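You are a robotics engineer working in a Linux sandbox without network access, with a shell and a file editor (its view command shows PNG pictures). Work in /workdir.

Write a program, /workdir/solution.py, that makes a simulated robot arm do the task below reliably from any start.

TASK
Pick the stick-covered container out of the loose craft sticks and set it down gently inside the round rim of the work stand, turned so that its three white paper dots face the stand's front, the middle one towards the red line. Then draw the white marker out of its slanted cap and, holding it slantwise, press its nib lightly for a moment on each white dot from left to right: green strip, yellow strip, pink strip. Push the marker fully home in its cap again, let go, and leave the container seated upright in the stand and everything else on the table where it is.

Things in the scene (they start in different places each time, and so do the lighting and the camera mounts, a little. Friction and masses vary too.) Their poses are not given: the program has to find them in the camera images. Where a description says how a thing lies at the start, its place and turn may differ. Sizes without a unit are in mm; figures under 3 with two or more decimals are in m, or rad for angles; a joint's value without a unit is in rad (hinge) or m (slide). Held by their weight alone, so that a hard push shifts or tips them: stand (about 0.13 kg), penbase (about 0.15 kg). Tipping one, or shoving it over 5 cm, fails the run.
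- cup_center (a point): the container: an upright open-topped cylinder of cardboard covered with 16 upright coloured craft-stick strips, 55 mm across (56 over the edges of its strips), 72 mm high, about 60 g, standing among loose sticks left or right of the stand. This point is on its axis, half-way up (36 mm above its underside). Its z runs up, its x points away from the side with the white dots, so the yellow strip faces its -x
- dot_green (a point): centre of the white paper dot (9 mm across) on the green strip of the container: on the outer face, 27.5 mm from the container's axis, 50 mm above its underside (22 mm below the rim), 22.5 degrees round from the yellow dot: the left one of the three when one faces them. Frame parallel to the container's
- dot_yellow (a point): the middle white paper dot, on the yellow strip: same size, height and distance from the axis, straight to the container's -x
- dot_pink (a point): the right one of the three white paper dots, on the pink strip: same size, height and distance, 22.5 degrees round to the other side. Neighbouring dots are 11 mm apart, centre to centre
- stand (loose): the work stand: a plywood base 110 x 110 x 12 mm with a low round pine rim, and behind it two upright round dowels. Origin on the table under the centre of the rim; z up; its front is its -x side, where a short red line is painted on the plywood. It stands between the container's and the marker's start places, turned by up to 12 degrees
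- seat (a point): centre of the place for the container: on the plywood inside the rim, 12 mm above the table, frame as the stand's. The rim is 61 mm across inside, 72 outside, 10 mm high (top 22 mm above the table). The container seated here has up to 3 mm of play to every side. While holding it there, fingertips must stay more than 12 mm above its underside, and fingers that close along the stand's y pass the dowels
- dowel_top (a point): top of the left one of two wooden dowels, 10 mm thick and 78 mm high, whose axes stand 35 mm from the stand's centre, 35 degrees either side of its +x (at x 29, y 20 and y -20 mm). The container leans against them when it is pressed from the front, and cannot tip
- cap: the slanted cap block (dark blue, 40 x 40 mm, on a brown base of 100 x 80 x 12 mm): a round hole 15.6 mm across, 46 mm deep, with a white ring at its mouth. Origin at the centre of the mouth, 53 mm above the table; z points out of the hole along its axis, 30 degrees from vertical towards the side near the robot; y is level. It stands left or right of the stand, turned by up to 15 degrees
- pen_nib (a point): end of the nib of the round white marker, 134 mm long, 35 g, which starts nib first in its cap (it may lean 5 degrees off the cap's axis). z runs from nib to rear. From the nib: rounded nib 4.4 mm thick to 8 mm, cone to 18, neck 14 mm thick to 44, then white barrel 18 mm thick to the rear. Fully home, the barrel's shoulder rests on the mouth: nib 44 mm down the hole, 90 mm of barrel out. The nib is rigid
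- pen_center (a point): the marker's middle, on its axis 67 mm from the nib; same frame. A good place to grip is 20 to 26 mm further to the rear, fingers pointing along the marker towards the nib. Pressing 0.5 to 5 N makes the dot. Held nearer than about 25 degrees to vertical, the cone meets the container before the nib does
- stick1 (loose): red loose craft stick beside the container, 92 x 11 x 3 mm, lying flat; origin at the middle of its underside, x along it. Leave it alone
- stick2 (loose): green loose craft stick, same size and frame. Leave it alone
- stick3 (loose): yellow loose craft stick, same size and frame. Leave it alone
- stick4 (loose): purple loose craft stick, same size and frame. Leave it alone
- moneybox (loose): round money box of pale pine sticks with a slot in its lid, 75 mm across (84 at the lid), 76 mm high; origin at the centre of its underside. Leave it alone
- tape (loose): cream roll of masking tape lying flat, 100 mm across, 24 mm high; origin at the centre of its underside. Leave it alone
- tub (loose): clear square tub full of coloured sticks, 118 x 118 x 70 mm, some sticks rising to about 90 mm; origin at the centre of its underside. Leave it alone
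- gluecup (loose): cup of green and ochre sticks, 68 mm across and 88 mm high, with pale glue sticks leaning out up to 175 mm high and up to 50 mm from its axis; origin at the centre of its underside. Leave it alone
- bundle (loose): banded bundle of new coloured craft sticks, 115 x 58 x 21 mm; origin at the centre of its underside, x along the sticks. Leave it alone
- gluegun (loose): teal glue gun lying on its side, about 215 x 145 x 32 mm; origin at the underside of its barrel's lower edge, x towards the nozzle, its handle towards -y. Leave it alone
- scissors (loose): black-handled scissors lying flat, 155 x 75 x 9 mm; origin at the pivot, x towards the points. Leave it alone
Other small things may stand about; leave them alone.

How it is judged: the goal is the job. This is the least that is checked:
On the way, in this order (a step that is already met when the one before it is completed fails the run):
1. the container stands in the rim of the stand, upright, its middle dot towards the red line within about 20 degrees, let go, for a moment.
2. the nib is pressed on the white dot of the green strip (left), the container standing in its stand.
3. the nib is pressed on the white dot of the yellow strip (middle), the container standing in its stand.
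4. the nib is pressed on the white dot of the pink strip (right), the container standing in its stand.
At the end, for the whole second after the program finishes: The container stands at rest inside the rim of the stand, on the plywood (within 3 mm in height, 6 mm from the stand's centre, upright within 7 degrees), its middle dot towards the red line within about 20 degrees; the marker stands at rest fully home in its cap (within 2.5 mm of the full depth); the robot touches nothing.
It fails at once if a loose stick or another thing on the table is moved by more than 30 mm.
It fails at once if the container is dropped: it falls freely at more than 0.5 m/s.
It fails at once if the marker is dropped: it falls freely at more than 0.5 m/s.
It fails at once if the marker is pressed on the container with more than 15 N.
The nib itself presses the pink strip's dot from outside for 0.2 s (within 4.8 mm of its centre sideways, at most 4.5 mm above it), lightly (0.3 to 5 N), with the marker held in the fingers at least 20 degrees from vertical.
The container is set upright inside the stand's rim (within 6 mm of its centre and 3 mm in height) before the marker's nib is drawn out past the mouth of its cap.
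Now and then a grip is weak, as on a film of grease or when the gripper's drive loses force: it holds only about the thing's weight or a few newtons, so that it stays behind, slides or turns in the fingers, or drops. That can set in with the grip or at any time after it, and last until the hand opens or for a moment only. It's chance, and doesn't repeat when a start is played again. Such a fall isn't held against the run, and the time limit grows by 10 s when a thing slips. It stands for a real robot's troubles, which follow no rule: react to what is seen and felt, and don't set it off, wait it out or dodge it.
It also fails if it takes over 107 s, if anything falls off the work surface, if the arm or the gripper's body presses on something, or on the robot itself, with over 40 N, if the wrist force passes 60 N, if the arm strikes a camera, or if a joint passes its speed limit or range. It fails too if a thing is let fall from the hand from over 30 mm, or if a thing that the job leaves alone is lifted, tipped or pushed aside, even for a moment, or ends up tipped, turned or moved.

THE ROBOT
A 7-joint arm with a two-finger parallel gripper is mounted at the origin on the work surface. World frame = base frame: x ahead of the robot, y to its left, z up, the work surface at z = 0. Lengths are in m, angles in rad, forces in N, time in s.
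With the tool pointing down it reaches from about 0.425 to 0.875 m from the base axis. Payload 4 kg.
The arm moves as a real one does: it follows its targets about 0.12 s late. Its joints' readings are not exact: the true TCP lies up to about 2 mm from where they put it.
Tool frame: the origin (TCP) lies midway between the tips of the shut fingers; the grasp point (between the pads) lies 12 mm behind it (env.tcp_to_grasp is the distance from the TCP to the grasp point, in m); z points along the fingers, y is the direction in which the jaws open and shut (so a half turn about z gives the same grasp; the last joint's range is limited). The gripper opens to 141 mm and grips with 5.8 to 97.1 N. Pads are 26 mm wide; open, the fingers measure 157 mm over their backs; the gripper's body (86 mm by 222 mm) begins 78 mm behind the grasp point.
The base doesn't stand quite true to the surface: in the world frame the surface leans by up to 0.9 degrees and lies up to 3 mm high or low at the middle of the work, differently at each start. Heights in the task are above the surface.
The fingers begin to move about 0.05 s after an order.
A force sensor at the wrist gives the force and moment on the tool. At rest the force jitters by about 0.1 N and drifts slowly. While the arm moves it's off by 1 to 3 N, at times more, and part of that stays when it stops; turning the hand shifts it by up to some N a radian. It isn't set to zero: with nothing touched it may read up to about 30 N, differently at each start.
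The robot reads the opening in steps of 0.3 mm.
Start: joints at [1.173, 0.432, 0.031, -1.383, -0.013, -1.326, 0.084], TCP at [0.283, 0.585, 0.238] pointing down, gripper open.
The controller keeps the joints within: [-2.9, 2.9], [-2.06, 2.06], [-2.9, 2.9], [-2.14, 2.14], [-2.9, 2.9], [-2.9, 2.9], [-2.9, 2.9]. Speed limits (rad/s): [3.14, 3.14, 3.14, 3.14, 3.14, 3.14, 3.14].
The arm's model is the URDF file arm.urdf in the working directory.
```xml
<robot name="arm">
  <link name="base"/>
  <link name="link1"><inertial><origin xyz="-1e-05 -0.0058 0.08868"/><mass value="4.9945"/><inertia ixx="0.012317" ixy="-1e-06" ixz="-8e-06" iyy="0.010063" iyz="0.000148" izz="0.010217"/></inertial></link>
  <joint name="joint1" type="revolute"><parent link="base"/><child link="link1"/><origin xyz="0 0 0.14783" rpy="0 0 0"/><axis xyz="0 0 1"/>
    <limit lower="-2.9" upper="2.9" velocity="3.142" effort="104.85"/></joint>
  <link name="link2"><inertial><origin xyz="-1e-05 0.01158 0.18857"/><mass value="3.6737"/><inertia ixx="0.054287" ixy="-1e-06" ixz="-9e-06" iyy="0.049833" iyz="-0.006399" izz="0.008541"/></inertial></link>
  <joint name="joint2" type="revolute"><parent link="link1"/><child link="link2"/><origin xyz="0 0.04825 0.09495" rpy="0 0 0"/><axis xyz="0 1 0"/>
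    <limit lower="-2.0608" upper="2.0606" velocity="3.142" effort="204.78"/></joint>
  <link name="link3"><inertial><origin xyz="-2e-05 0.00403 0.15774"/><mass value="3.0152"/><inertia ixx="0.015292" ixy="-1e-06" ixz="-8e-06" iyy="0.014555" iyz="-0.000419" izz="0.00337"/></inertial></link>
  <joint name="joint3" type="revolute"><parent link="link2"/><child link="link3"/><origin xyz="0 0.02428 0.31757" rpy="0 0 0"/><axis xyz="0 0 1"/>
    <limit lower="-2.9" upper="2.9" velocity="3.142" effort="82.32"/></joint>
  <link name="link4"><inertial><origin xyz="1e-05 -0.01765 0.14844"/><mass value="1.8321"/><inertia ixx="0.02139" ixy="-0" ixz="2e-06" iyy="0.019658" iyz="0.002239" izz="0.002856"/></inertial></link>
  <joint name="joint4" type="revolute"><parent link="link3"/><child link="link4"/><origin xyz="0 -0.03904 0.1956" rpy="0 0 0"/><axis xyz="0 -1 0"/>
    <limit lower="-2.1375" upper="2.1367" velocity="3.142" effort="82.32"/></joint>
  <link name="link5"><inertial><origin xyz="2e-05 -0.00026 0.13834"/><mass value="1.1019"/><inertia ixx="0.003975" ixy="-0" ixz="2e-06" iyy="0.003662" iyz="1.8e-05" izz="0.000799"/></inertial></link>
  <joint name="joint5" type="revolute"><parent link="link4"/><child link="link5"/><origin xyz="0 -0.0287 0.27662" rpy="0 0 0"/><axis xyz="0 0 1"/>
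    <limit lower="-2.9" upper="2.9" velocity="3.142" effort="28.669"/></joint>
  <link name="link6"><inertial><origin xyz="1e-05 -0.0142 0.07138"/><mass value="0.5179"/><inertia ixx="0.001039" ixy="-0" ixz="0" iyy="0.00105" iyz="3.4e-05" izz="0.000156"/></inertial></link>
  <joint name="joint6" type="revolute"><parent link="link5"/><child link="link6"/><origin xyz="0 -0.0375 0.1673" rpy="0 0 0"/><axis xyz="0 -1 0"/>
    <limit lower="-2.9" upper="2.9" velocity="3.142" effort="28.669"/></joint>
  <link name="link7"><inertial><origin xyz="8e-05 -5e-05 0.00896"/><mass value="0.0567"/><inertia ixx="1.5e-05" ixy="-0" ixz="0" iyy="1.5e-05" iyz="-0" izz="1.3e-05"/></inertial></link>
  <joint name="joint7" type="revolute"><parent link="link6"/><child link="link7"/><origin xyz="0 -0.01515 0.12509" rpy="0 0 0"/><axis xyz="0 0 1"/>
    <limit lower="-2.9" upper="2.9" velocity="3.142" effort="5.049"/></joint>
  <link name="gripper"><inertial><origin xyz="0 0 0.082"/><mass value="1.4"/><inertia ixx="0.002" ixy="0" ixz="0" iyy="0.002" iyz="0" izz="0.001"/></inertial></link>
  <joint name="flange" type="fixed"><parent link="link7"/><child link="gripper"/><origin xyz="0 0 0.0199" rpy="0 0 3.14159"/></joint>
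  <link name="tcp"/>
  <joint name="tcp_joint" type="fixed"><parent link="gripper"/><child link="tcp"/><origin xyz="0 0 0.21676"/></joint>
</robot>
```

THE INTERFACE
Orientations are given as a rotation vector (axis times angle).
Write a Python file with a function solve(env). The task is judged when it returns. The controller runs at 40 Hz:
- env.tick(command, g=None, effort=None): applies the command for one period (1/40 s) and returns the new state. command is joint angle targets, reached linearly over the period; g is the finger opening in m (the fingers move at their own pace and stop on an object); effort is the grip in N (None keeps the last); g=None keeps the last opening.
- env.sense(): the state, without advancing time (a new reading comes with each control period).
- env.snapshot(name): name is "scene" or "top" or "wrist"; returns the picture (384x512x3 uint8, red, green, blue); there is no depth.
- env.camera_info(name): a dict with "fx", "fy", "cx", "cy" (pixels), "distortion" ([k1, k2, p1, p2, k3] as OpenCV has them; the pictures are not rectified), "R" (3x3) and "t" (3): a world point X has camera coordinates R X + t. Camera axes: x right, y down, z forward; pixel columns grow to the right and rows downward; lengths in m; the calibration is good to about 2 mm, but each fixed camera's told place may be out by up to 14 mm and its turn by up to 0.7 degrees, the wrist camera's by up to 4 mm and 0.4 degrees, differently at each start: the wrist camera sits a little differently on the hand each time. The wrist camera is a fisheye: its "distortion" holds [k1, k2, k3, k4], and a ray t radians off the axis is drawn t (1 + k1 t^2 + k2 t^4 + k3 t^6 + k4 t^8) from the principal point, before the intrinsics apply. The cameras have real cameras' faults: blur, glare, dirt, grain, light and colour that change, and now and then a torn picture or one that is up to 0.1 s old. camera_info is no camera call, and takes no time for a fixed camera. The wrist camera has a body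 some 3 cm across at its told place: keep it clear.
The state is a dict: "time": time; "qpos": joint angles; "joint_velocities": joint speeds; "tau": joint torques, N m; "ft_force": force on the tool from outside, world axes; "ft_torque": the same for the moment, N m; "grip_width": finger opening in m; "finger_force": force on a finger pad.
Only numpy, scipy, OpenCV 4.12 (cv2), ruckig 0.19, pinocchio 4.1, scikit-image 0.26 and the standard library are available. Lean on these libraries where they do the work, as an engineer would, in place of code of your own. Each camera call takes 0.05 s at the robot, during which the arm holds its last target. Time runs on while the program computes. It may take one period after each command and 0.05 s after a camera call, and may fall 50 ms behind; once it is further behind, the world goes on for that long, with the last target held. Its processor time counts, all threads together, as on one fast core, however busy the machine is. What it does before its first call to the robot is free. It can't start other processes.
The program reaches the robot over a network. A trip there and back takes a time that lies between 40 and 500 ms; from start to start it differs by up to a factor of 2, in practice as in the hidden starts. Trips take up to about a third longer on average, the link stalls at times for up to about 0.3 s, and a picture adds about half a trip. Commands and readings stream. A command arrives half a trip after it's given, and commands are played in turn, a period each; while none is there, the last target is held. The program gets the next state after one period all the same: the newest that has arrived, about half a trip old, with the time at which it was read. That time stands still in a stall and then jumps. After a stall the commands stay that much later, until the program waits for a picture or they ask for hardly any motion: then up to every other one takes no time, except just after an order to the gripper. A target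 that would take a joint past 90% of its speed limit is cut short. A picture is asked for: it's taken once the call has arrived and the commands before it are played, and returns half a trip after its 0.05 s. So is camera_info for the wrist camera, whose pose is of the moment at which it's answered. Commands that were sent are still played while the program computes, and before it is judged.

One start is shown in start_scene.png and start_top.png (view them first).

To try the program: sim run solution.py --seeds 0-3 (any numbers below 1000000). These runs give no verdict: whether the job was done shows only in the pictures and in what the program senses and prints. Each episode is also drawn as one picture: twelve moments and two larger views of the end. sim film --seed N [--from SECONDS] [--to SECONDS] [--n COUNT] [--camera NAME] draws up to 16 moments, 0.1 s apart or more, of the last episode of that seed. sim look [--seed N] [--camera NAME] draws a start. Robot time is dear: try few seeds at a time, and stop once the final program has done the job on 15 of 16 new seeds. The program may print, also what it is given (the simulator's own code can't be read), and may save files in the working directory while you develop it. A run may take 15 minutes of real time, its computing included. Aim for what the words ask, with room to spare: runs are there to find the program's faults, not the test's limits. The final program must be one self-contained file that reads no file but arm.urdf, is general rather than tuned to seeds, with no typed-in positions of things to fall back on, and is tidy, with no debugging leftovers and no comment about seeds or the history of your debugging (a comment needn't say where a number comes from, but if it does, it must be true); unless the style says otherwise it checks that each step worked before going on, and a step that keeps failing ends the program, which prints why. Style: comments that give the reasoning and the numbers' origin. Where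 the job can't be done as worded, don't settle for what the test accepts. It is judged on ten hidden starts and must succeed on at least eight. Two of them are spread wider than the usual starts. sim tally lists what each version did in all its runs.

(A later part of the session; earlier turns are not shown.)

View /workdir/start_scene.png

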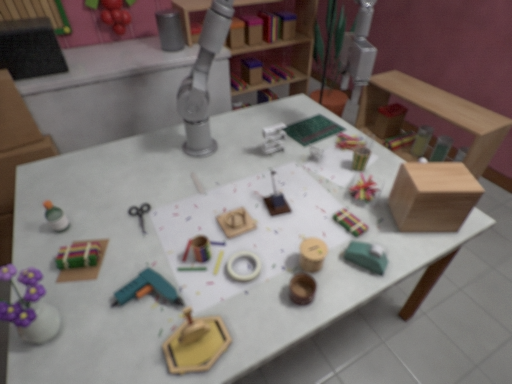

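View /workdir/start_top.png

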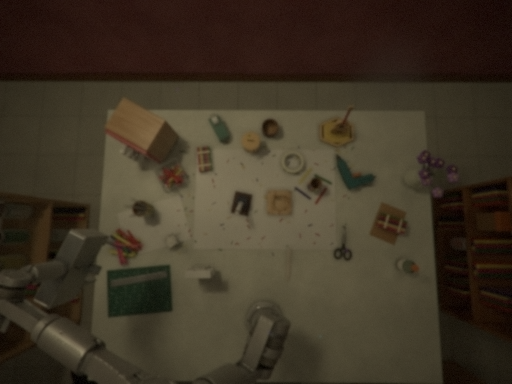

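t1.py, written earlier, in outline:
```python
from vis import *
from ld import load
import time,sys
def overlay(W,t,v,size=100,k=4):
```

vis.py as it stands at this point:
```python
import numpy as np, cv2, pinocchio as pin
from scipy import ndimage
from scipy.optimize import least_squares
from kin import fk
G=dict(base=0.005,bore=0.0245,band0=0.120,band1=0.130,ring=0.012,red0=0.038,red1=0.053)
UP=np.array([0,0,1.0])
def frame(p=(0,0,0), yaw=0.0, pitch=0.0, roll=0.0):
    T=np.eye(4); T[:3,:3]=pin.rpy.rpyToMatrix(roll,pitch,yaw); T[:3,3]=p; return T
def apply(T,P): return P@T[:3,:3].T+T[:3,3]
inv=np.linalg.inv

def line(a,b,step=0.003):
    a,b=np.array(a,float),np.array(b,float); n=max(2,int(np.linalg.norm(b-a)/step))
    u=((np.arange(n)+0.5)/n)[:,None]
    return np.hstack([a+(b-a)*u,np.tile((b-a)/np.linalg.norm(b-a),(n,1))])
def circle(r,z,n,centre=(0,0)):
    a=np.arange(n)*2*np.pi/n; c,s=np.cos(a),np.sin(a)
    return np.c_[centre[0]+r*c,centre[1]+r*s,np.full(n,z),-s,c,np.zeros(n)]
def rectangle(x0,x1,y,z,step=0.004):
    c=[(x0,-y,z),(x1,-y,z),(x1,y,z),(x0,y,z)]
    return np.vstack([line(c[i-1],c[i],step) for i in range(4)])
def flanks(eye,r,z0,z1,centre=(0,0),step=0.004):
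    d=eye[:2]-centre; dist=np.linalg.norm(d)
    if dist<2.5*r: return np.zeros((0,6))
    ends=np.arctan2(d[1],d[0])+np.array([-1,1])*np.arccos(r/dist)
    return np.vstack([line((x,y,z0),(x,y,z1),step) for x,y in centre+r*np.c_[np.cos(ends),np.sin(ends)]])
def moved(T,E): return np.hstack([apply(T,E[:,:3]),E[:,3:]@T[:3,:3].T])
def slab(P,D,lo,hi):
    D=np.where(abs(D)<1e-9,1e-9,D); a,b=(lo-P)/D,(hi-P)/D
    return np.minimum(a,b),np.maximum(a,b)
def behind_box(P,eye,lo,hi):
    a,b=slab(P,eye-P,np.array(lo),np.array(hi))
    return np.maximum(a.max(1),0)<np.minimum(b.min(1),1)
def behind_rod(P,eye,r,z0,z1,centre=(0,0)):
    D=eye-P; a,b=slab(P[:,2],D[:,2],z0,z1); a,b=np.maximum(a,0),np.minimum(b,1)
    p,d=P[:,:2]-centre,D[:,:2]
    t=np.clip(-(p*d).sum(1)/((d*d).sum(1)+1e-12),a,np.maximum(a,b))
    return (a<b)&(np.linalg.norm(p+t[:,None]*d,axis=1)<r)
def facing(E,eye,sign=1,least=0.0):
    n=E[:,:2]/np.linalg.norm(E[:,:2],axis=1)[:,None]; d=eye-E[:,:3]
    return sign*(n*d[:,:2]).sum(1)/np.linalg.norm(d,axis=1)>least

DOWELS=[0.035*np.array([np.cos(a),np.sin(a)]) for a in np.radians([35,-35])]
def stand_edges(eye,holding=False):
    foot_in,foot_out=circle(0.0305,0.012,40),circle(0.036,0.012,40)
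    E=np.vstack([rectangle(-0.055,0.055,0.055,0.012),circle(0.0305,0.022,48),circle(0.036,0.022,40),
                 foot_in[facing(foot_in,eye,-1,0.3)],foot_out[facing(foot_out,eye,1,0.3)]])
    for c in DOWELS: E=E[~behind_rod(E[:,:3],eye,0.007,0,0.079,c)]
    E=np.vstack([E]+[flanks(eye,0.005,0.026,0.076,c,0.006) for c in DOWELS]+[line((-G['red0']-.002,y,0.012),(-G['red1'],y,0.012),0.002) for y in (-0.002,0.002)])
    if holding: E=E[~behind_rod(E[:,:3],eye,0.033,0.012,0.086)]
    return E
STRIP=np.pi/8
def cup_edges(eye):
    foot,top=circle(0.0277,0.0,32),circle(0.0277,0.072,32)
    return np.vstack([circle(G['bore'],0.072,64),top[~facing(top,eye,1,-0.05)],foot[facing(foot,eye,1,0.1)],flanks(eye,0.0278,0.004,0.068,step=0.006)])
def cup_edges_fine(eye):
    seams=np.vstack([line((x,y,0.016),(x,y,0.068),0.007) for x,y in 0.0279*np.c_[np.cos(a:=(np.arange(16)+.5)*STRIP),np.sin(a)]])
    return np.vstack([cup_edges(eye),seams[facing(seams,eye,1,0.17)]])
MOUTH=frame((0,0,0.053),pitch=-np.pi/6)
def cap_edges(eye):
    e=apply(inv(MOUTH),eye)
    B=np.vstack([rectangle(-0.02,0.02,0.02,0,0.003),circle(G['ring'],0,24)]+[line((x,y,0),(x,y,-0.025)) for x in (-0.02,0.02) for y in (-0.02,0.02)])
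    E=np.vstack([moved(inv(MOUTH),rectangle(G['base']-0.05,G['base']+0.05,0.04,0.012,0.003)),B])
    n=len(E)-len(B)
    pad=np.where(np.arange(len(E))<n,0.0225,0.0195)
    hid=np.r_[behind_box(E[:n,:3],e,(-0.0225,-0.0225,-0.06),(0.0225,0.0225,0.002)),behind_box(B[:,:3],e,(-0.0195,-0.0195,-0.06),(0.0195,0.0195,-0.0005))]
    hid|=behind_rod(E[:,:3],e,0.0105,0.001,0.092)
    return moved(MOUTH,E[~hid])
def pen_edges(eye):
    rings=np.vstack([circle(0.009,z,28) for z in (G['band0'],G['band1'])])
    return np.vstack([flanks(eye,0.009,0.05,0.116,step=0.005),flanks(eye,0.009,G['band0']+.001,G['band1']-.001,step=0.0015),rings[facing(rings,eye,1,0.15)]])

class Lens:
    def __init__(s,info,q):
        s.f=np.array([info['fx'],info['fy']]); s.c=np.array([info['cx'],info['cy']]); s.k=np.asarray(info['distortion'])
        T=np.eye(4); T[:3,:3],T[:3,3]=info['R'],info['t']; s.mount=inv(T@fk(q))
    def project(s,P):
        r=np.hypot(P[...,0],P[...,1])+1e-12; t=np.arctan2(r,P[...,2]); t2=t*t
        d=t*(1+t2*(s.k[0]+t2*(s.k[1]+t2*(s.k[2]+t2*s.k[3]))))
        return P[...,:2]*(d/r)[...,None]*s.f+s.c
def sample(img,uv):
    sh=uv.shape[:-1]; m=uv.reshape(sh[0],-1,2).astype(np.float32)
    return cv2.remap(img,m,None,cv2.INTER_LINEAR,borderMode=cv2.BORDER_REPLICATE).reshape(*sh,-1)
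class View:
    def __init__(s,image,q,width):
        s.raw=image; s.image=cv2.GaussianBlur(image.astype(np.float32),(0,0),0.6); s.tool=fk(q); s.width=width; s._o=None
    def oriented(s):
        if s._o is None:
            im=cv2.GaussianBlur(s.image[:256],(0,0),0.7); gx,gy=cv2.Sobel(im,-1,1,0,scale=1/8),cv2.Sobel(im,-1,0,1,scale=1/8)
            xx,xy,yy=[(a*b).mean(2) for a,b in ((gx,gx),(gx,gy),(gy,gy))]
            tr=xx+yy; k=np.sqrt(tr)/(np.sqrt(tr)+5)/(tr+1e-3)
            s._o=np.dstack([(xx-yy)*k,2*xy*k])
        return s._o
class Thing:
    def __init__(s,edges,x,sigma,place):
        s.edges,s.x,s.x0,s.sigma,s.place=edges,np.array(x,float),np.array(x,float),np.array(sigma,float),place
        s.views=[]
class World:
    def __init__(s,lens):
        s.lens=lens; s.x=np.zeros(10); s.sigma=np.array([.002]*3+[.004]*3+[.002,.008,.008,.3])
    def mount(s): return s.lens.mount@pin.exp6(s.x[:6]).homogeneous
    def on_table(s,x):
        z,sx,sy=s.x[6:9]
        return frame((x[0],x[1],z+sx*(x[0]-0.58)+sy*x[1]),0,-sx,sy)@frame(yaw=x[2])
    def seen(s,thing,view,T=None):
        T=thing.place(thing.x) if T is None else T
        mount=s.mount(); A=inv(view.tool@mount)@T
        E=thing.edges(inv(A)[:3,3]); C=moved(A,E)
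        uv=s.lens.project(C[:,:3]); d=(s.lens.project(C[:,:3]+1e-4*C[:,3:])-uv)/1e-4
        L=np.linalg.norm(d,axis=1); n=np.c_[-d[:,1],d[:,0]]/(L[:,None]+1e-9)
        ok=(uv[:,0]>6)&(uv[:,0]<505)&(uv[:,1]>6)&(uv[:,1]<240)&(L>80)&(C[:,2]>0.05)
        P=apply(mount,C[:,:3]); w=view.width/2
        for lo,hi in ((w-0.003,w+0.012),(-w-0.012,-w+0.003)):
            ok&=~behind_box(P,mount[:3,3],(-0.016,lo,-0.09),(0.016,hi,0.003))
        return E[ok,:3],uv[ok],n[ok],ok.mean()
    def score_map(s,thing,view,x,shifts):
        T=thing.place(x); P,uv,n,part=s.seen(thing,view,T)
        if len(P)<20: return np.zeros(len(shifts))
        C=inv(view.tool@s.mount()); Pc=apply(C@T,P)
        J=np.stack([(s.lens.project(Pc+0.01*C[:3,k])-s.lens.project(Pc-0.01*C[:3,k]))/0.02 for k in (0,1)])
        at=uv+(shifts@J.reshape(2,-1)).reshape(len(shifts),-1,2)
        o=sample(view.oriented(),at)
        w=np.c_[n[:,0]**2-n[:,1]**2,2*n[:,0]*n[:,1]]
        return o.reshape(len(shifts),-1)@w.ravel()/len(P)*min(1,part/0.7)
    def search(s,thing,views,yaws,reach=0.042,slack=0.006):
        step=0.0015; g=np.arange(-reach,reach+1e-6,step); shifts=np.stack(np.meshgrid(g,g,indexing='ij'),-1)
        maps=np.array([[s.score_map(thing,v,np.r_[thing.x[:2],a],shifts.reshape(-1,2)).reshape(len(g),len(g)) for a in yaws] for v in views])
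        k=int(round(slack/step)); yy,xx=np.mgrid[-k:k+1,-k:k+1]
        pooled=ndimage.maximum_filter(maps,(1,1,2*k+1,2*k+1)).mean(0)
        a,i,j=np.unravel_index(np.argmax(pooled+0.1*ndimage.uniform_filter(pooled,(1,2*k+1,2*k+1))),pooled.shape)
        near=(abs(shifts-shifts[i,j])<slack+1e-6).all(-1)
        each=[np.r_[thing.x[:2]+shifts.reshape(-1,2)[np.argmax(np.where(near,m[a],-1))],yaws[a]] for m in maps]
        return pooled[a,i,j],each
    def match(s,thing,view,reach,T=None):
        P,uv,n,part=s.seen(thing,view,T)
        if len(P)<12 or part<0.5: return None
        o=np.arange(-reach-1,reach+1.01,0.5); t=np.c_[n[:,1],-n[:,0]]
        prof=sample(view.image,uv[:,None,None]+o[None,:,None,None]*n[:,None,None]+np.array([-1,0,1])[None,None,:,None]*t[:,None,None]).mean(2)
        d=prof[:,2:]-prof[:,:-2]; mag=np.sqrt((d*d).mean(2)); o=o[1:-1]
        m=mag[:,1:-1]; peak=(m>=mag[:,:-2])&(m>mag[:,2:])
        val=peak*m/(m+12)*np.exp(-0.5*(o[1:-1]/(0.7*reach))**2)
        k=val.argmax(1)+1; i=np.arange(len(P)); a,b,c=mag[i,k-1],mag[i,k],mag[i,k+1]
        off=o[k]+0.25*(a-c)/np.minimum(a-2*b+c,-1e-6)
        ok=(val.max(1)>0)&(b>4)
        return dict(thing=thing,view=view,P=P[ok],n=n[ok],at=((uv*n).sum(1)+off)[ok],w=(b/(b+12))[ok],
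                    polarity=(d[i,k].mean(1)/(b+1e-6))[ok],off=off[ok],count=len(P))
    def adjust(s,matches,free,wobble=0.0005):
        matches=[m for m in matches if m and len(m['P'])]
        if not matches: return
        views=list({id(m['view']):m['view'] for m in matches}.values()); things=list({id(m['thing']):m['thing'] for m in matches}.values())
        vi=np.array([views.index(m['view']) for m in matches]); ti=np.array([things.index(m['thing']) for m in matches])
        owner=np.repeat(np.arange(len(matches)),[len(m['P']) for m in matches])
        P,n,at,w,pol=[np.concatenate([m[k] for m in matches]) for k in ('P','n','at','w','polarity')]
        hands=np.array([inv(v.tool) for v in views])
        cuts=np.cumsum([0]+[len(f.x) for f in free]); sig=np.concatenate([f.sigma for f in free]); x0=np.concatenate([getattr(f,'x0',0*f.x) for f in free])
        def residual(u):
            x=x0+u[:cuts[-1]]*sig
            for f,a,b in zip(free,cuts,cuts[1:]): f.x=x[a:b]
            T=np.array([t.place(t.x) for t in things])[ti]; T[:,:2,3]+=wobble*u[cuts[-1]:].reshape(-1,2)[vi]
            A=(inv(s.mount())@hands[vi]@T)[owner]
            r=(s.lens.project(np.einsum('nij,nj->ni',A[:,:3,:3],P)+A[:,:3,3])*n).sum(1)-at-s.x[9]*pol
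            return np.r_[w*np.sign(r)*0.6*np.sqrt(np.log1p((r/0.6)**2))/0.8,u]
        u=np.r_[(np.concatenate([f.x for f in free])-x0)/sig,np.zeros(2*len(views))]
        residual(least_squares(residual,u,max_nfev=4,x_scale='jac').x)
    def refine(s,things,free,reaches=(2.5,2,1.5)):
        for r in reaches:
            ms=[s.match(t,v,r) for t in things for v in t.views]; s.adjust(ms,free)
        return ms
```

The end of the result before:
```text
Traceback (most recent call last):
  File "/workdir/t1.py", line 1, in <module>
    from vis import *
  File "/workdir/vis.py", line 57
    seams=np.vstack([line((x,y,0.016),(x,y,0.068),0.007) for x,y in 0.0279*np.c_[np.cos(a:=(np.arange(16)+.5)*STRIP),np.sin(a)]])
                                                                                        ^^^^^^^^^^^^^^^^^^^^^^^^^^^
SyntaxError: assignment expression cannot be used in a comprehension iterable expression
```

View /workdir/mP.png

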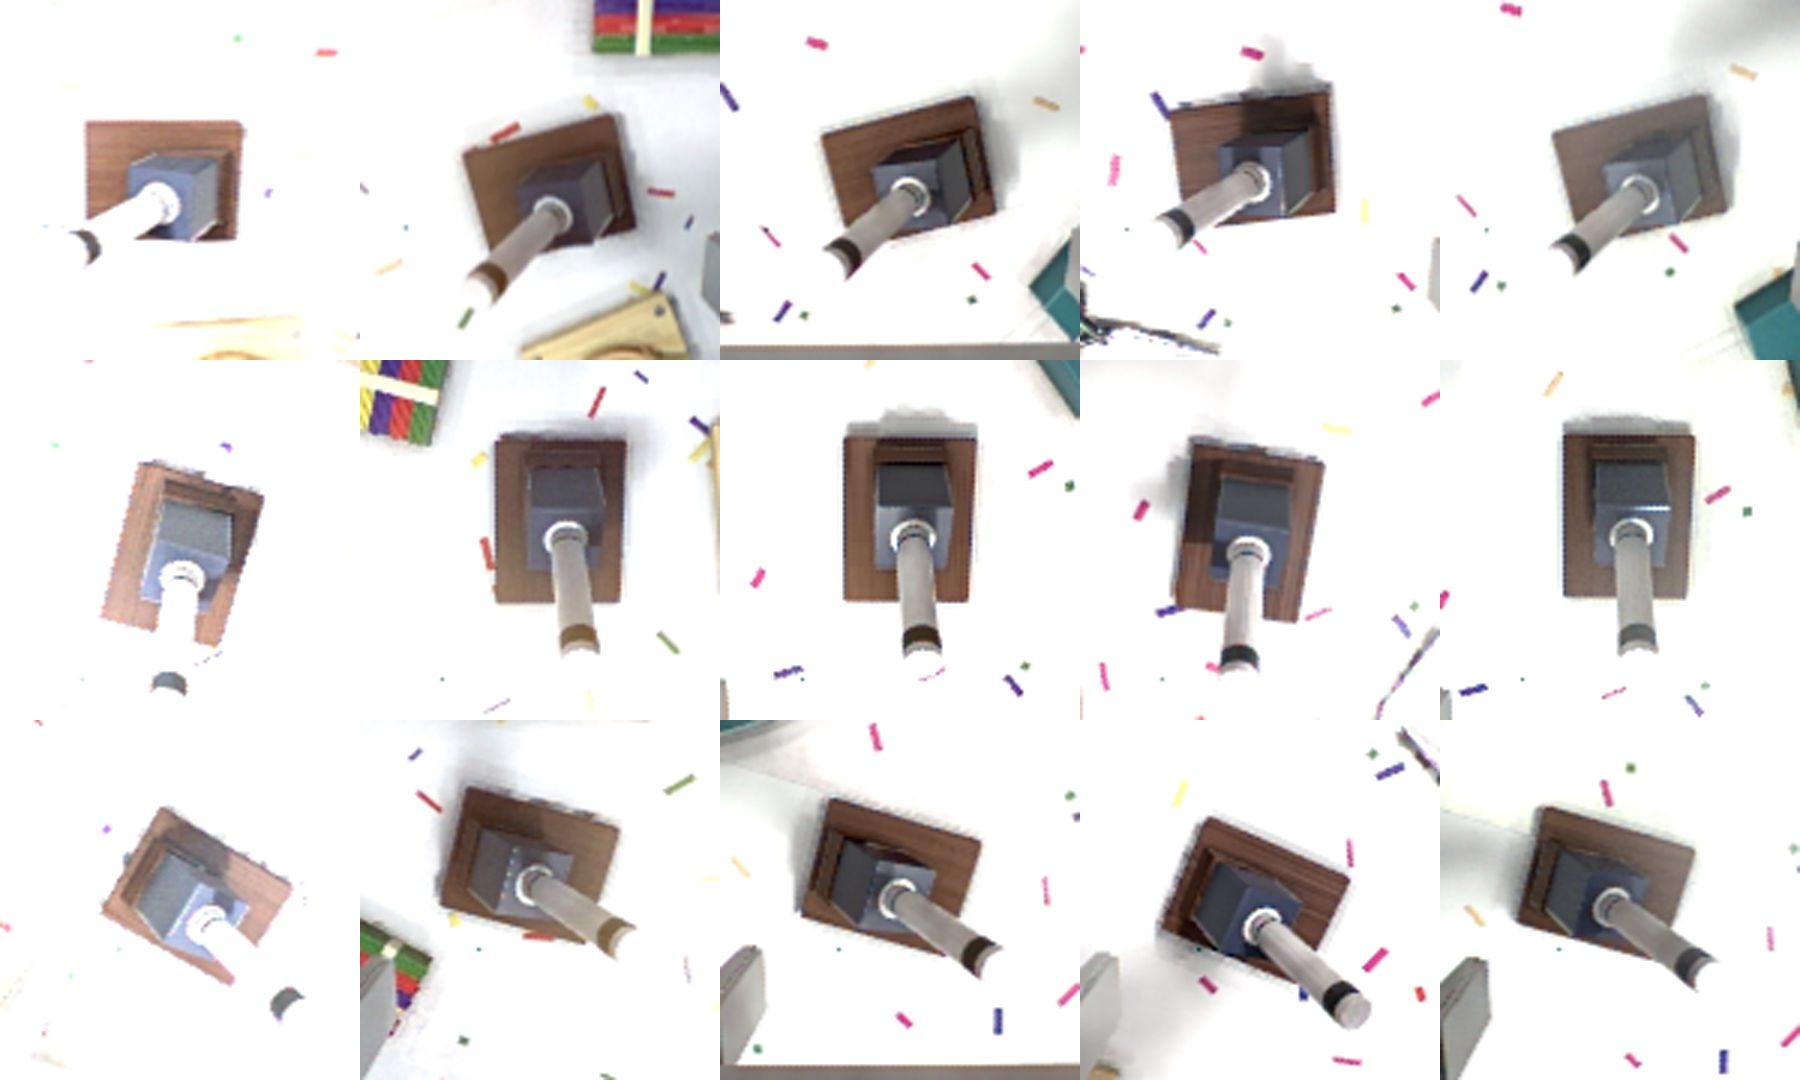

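```bash
cd /workdir; sed -i 's/^    seams=np.vstack(\[line((x,y,0.016)/    a=(np.arange(16)+.5)*STRIP\n&/; s/np.cos(a:=(np.arange(16)+.5)\*STRIP)/np.cos(a)/' vis.py; export OMP_NUM_THREADS=1 OPENBLAS_NUM_THREADS=1; python3 t1.py
```

View /workdir/mP.png

```text
0
S 0.23 [-4.5  3.  -6.   3.  -7.5  1.5] -12.0
C 0.61 [ -7.5  -1.5 -10.5   0.   -7.5   6. ] 0.0
P 0.68 [-15.   -3.  -18.   -1.5 -16.5   3. ] -14.999999999999998
t 2.480991076 0.19611976099999984 [-0.8  -3.3   0.27 -3.37  1.83  0.06  1.12  7.06  5.77] 0.2743879645357292 [np.float64(0.61), np.float64(0.36), np.float64(0.63), np.float64(0.7), np.float64(0.62), np.float64(0.7), np.float64(0.43), np.float64(0.42), np.float64(0.31)]
1
S 0.53 [  9.  -16.5  10.5 -15.   16.5 -19.5] 9.0
C 0.63 [  7.5 -19.5   9.  -16.5  13.5 -16.5] 0.0
P 0.65 [  1.5 -15.    3.  -13.5   7.5 -13.5] 0.0
t 2.5410886129999994 0.17872823100000002 [ 0.57 -2.26 -1.29 -2.27  6.09 -1.5  -0.66  0.04 -3.59] 0.0404793038707177 [np.float64(0.43), np.float64(0.39), np.float64(0.65), np.float64(0.57), np.float64(0.56), np.float64(0.59), np.float64(0.34), np.float64(0.31), np.float64(0.15)]
4
S 0.57 [ 9.   6.  10.5  3.  10.5  0. ] -3.0
C 0.63 [ 4.5 -3.   4.5 -1.5  6.  -3. ] 0.0
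P 0.7 [ 3.  -4.5  3.  -6.   3.  -6. ] 0.0
t 2.5365667939999996 0.2223456549999998 [-0.09 -0.78 -0.35 -4.28  0.63 -2.23 -0.14  4.79  4.4 ] -0.07725369463656553 [np.float64(0.32), np.float64(0.32), np.float64(0.33), np.float64(0.41), np.float64(0.66), np.float64(0.48), np.float64(0.24), np.float64(0.15), np.float64(0.18)]
8
S 0.58 [-3.  10.5 -3.  10.5 -1.5 12. ] 6.0
C 0.71 [-4.5  1.5 -6.   7.5 -1.5  7.5] 0.0
P 0.68 [-6.   7.5 -4.5  7.5 -3.   9. ] -9.0
t 2.4599453140000005 0.19295765599999903 [ 0.77 -2.33 -0.12 -3.54 -0.35 -3.56  0.48  7.77  2.83] -0.041920295660754434 [np.float64(0.39), np.float64(0.35), np.float64(0.36), np.float64(0.64), np.float64(0.7), np.float64(0.6), np.float64(0.22), np.float64(0.23), np.float64(0.24)]
11
S 0.58 [19.5 -1.5 15.  -1.5 15.   3. ] -12.0
C 0.66 [18.  -6.  16.5 -3.  18.   1.5] 0.0
P 0.65 [ 9.  -4.5  4.5 -4.5  4.5 -1.5] 0.0
t 2.445763682000001 0.21149520200000005 [-1.52 -3.26 -2.23 -2.43 -2.11 -3.75 -1.32 12.59  4.76] -0.025830636203396137 [np.float64(0.37), np.float64(0.33), np.float64(0.32), np.float64(0.54), np.float64(0.6), np.float64(0.45), np.float64(0.28), np.float64(0.3), np.float64(0.18)]
```

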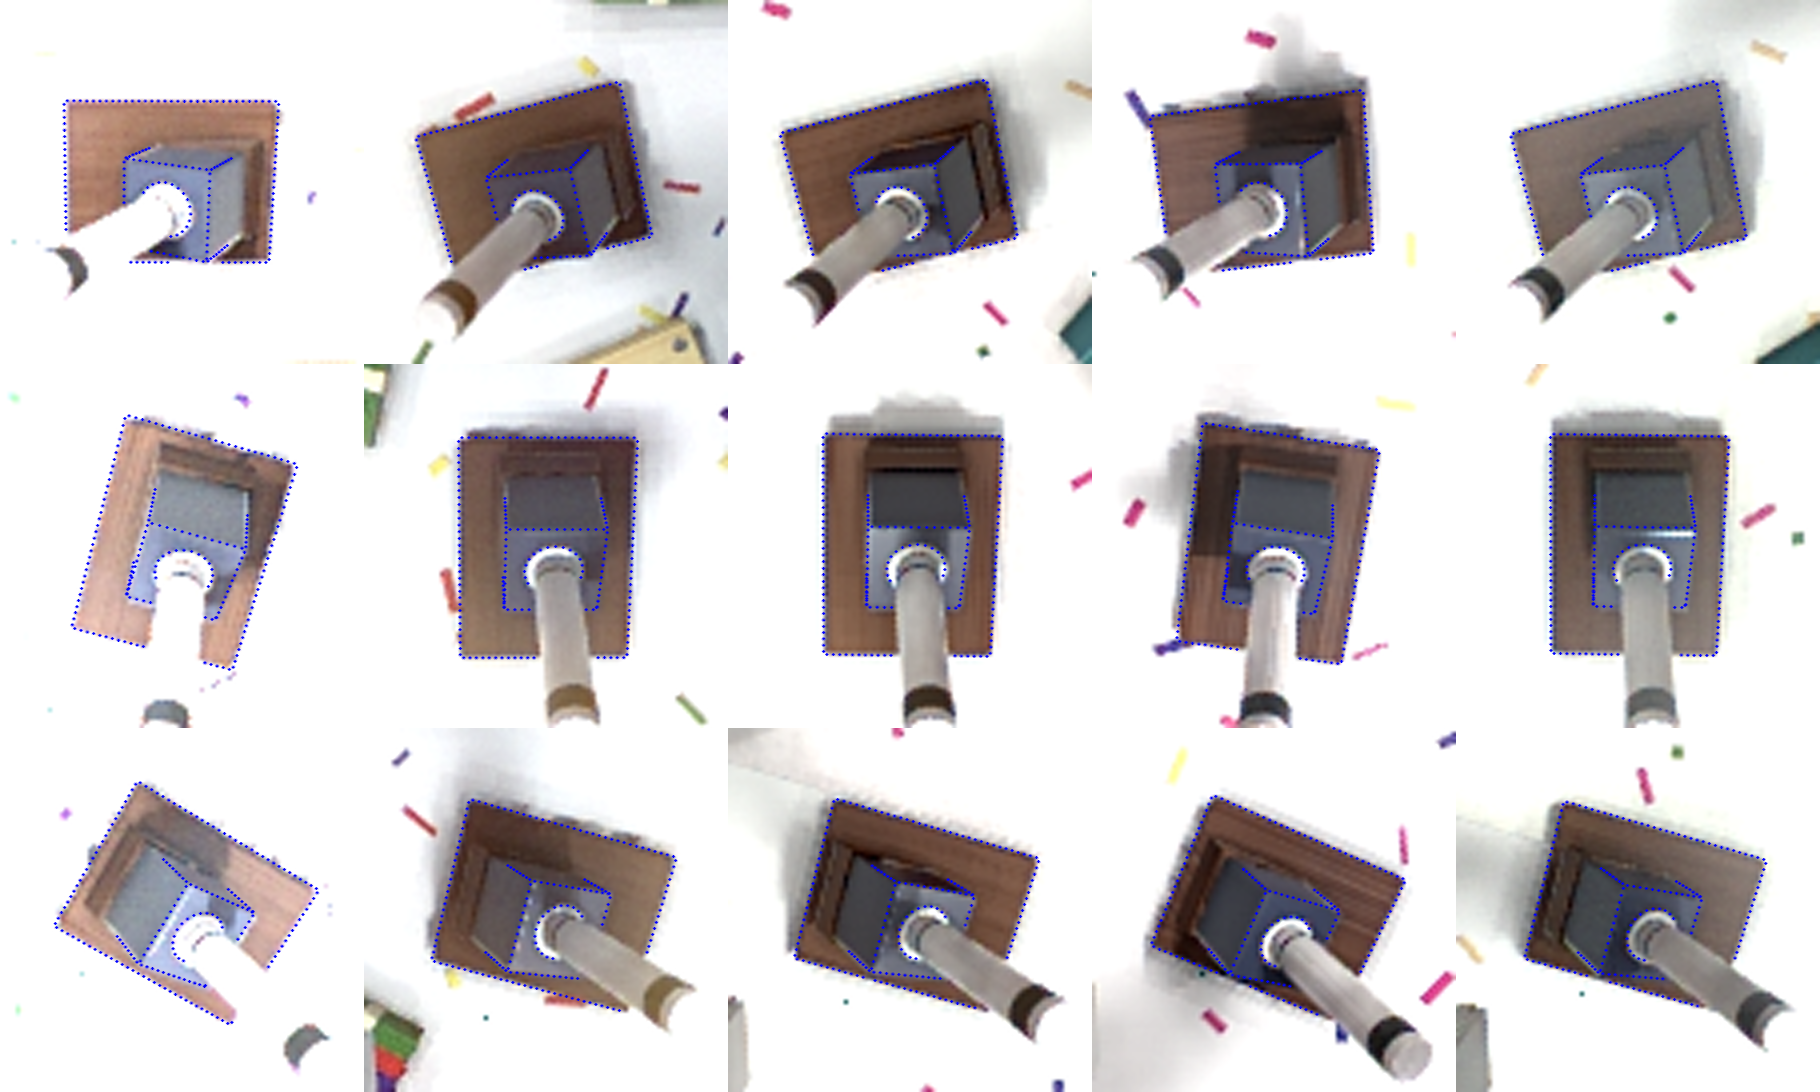

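```bash
cd /workdir; cat > t2.py <<'E'
from t1 import *
F={s:fit(d,False) for s,d in load().items()}
def cost(ms): return np.mean(np.concatenate([np.exp(-.5*(m['off']/.4)**2)*m['w'] for m in ms if m]))
for key,nm,vals in (('base','P',np.arange(.003,.0091,.001)),('ring','P',np.arange(.011,.0141,.0005)),('bore','C',np.arange(.022,.0261,.0005))):
    res=[]
    for v in vals:
        G[key]=v; r=[]
        for W,T,V in F.values():
            W.refine(T.values(),[W,*T.values()],(1.5,1.5)); r.append(cost([W.match(T[nm],u,1.5) for u in T[nm].views]))
        res.append(np.mean(r[1:])); print(key,round(v,4),np.array(r))
    G[key]=vals[np.argmax(res)]
rows=[];R={k:[] for k in 'SCP'}
for s,(W,T,V) in F.items():
    W.refine(T.values(),[W,*T.values()],(1.5,1.5)); print(s,W.x[:9]*1e3,W.x[9])
    for k in R: R[k].append(np.vstack([overlay(W,T[k],v,90) for v in T[k].views]))
    a,z=np.meshgrid(np.radians(np.arange(0,360,.5)),np.arange(.072,0,-.001))
    P=np.stack([.0275*np.cos(a),.0275*np.sin(a),z],-1); acc=0;ws=1e-9
    for v in V:
        A=inv(v.tool@W.mount())@W.on_table(np.r_[T['C'].x[:2],0]); eye=inv(A)[:3,3]; d=eye-P
        w=np.clip((d[...,0]*np.cos(a)+d[...,1]*np.sin(a))/np.linalg.norm(d,axis=-1),0,1)**6
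        uv=W.lens.project(apply(A,P)); w=w*((uv[...,1]<243)&(uv[...,1]>0)&(uv[...,0]>0)&(uv[...,0]<511))
        acc=acc+w[...,None]*sample(v.raw,uv); ws=ws+w
    rows.append(cv2.resize((acc/ws[...,None])[...,::-1].astype(np.uint8),None,fx=2,fy=2))
cv2.imwrite('m.png',np.vstack(rows)); print(G)
for k in R: cv2.imwrite(f'm{k}.png',np.hstack(R[k]))
E
export OMP_NUM_THREADS=1 OPENBLAS_NUM_THREADS=1; python3 t2.py
```

View /workdir/m.png

View /workdir/mC.png

View /workdir/mS.png

```text
base 0.003 [0.43 0.46 0.52 0.45 0.47]
base 0.004 [0.44 0.49 0.55 0.49 0.48]
base 0.005 [0.46 0.51 0.58 0.52 0.51]
base 0.006 [0.45 0.49 0.59 0.54 0.53]
base 0.007 [0.43 0.48 0.58 0.54 0.53]
base 0.008 [0.42 0.43 0.56 0.51 0.51]
base 0.009 [0.41 0.46 0.53 0.49 0.48]
ring 0.011 [0.43 0.48 0.57 0.54 0.51]
ring 0.0115 [0.44 0.5  0.58 0.55 0.51]
ring 0.012 [0.46 0.51 0.59 0.54 0.53]
ring 0.0125 [0.45 0.51 0.6  0.53 0.52]
ring 0.013 [0.45 0.49 0.58 0.51 0.5 ]
ring 0.0135 [0.45 0.48 0.56 0.5  0.49]
ring 0.014 [0.44 0.47 0.54 0.48 0.48]
bore 0.022 [0.42 0.29 0.29 0.34 0.38]
bore 0.0225 [0.46 0.37 0.36 0.39 0.44]
bore 0.023 [0.44 0.45 0.41 0.4  0.46]
bore 0.0235 [0.38 0.45 0.38 0.37 0.44]
bore 0.024 [0.31 0.39 0.35 0.31 0.39]
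bore 0.0245 [0.22 0.32 0.34 0.26 0.31]
bore 0.025 [0.23 0.24 0.37 0.26 0.3 ]
bore 0.0255 [0.3  0.28 0.34 0.26 0.31]
bore 0.026 [0.31 0.27 0.29 0.28 0.29]
0 [-0.79 -2.69 -0.02 -1.15  2.04 -1.53  0.68 -1.99  3.75] 0.21405894110328258
1 [ 1.4  -1.24 -1.    0.69  4.09 -2.92 -0.65 -7.4  -2.13] 0.014378777397654186
4 [ 0.26  0.04 -0.62 -2.38  0.02 -4.3  -0.62 -4.07  3.23] -0.0603345290836742
8 [ 0.83 -1.11  0.11 -0.85 -0.24 -5.15  0.36 -0.93  7.12] -0.09610979028731367
11 [-0.96 -2.38 -2.34 -0.21 -3.25 -6.45 -1.67  7.42  4.82] -0.0472915952645861
{'base': np.float64(0.006), 'bore': np.float64(0.023), 'band0': 0.12, 'band1': 0.13, 'ring': np.float64(0.012), 'red0': 0.038, 'red1': 0.053}
```

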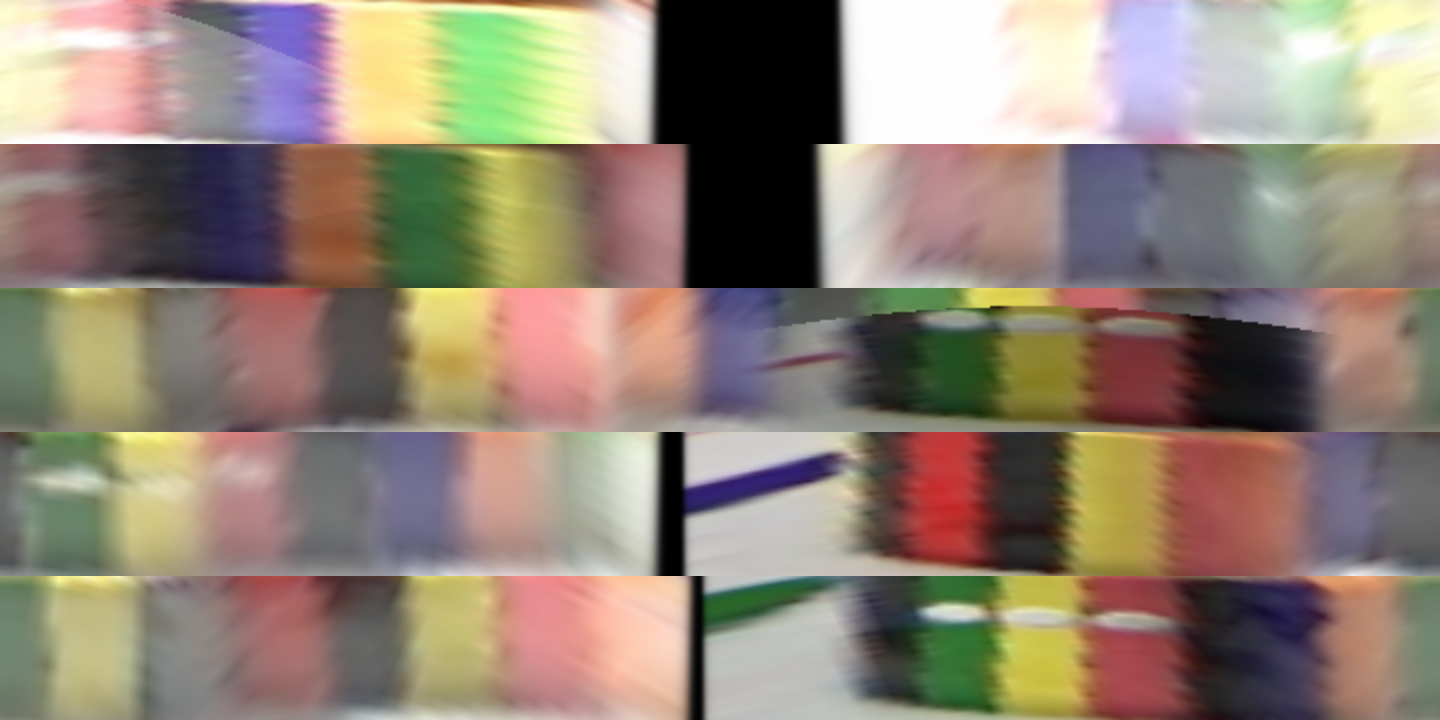

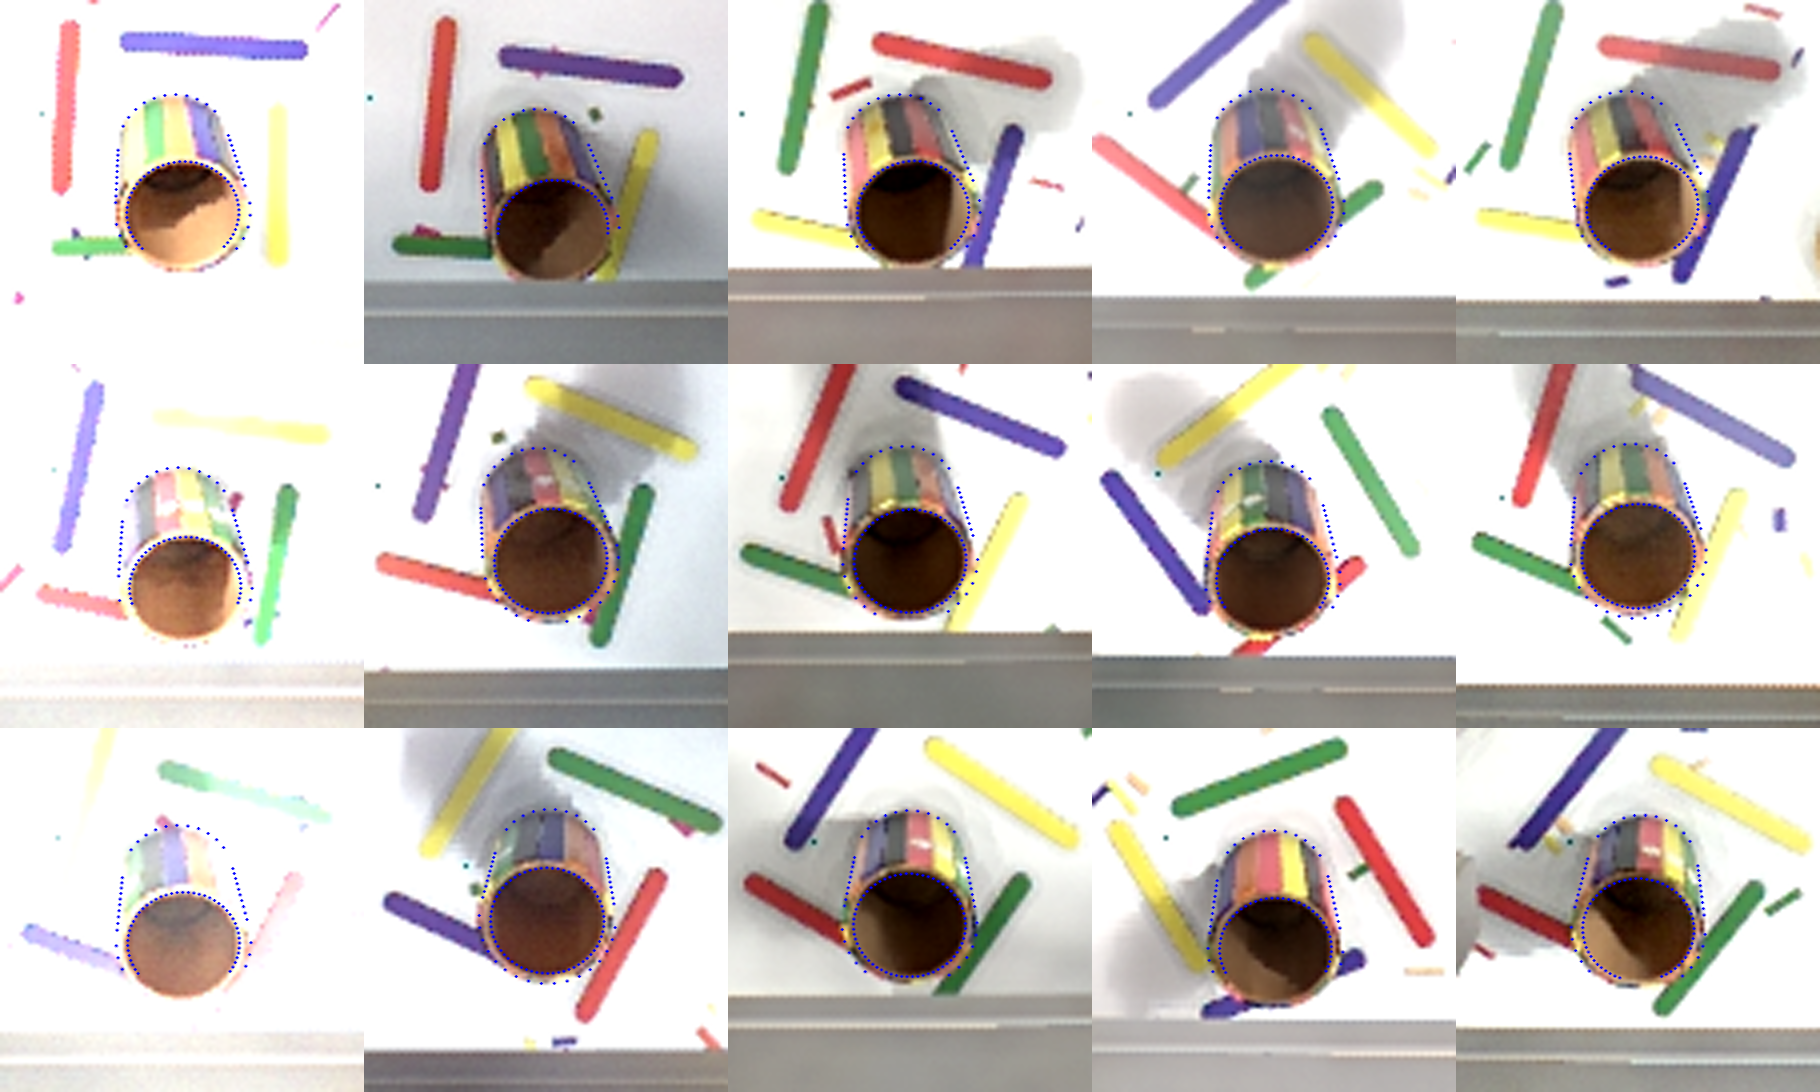

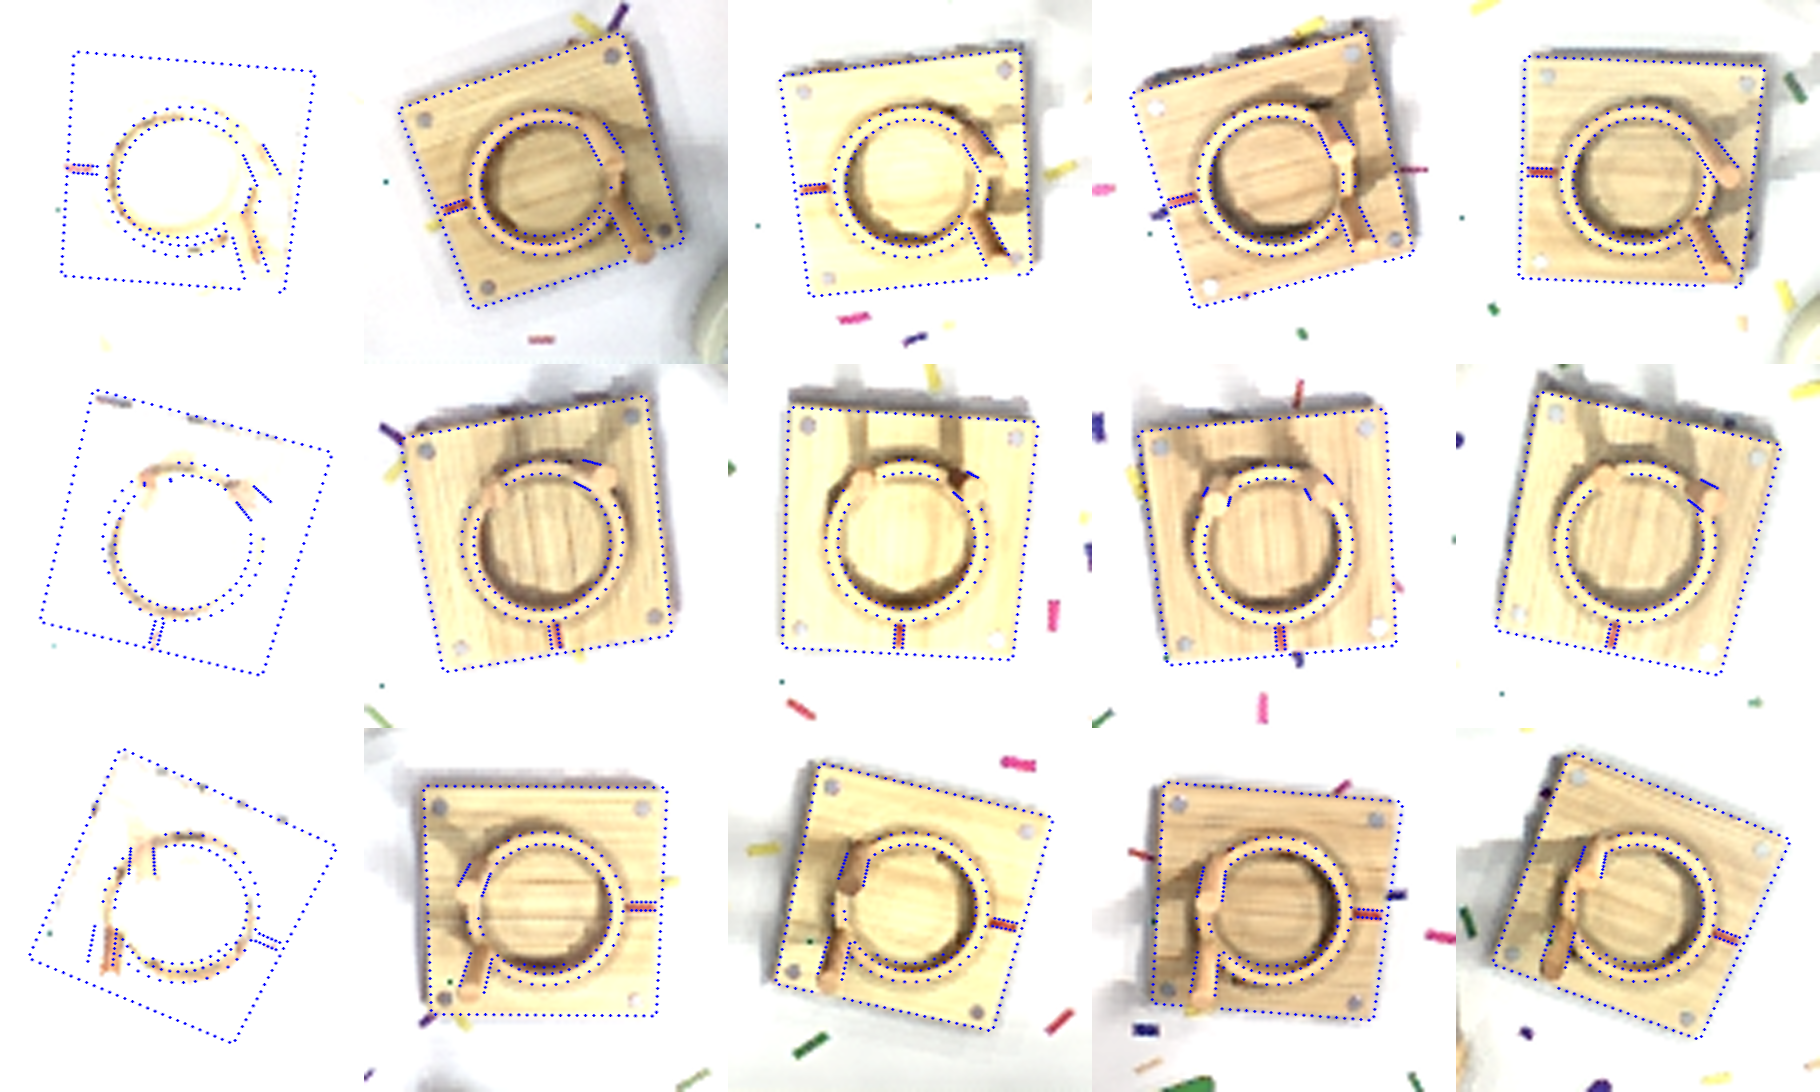

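```bash
cd /workdir; cat > t3.py <<'E'
from t1 import *
G.update(base=.006,bore=.0232)
F={s:fit(d,False) for s,d in load().items()}
def cost(ms): return np.mean(np.concatenate([np.exp(-.5*(m['off']/.5)**2)*m['w'] for m in ms if m]))
for s,(W,T,V) in F.items():
  cap=T['P']; out=[]
  for b0 in np.arange(.114,.1241,.002):
    for L in (.008,.010,.012):
      G['band0']=b0;G['band1']=b0+L
      p=Thing(pen_edges,[0,0,0],[.06,.06,1e-5],lambda x:W.on_table(cap.x)@MOUTH@frame(pitch=x[0],roll=x[1])@frame((0,0,x[2]-.044)));p.views=cap.views
      ms=W.refine([p],[p],(4,3,2,1.5,1.5)); out.append((round(cost(ms),3),round(b0,3),round(b0+L,3),*np.degrees(p.x[:2]).round(1)))
  print(s,np.array(sorted(out)[::-1][:3])*[1,1e3,1e3,1,1])
  for k in 'SCP':
    if s==4:
      m=W.match(T[k],T[k].views[1],1.5); print(k,np.round(m['polarity'],0)[::3])
E
export OMP_NUM_THREADS=1 OPENBLAS_NUM_THREADS=1; python3 t3.py
```

```text
0 [[  0.5  116.   124.     1.1    0.7 ]
 [  0.49 122.   130.    -0.8    1.  ]
 [  0.49 122.   132.    -0.2    0.9 ]]
1 [[  0.6  120.   130.    -0.8    0.9 ]
 [  0.6  118.   128.    -1.8    1.1 ]
 [  0.56 118.   130.    -1.4    1.  ]]
4 [[  0.57 120.   130.    -1.6    0.5 ]
 [  0.54 118.   128.    -2.6    0.6 ]
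 [  0.53 120.   128.    -1.9    0.5 ]]
S [ 1. -1.  1.  1.  1.  1.  1.  1.  1.  1.  1.  1.  1.  1.  1.  1.  1. -1. -1. -1. -1. -1. -1. -1. -1. -1. -1. -1. -1. -1. -1. -1. -1. -1. -1.  1.  1.  1.  1.  1.  1.  1.  1.  1.  1.  1.  1.  1. -1.
 -1. -1. -1. -1. -1. -1. -1. -1. -1. -1. -1. -1.  1.  1. -1. -1.  1.  1.]
C [ 1.  1.  1.  1.  1.  1.  1.  1.  1.  1.  1.  1.  1.  1.  1.  1.  1.  1.  1.  1.  1.  1.  1.  1.  1. -1.  1. -1. -1. -1. -1.  1.  1.]
P [ 1.  1.  1.  1.  1.  1.  1.  1.  1.  1.  1.  1.  1.  1.  1.  1.  1.  1.  1.  1.  1.  1.  1.  1.  1.  1.  1.  1.  1.  1.  1.  1.  1.  1.  1.  1.  1. -1. -1. -1. -1. -1. -1. -1. -1. -1. -1. -1. -1.
 -1. -1. -1. -1. -1. -1. -1.  1.  1.  1.  1.  1.  1. -1.  1.]
8 [[  0.59 120.   130.    -1.9    0.1 ]
 [  0.55 122.   132.    -0.8    0.2 ]
 [  0.51 114.   122.    -0.8    0.2 ]]
11 [[  0.58 120.   130.    -2.3   -0.2 ]
 [  0.57 122.   132.    -1.2   -0.3 ]
 [  0.54 114.   122.    -1.2   -0.3 ]]
```

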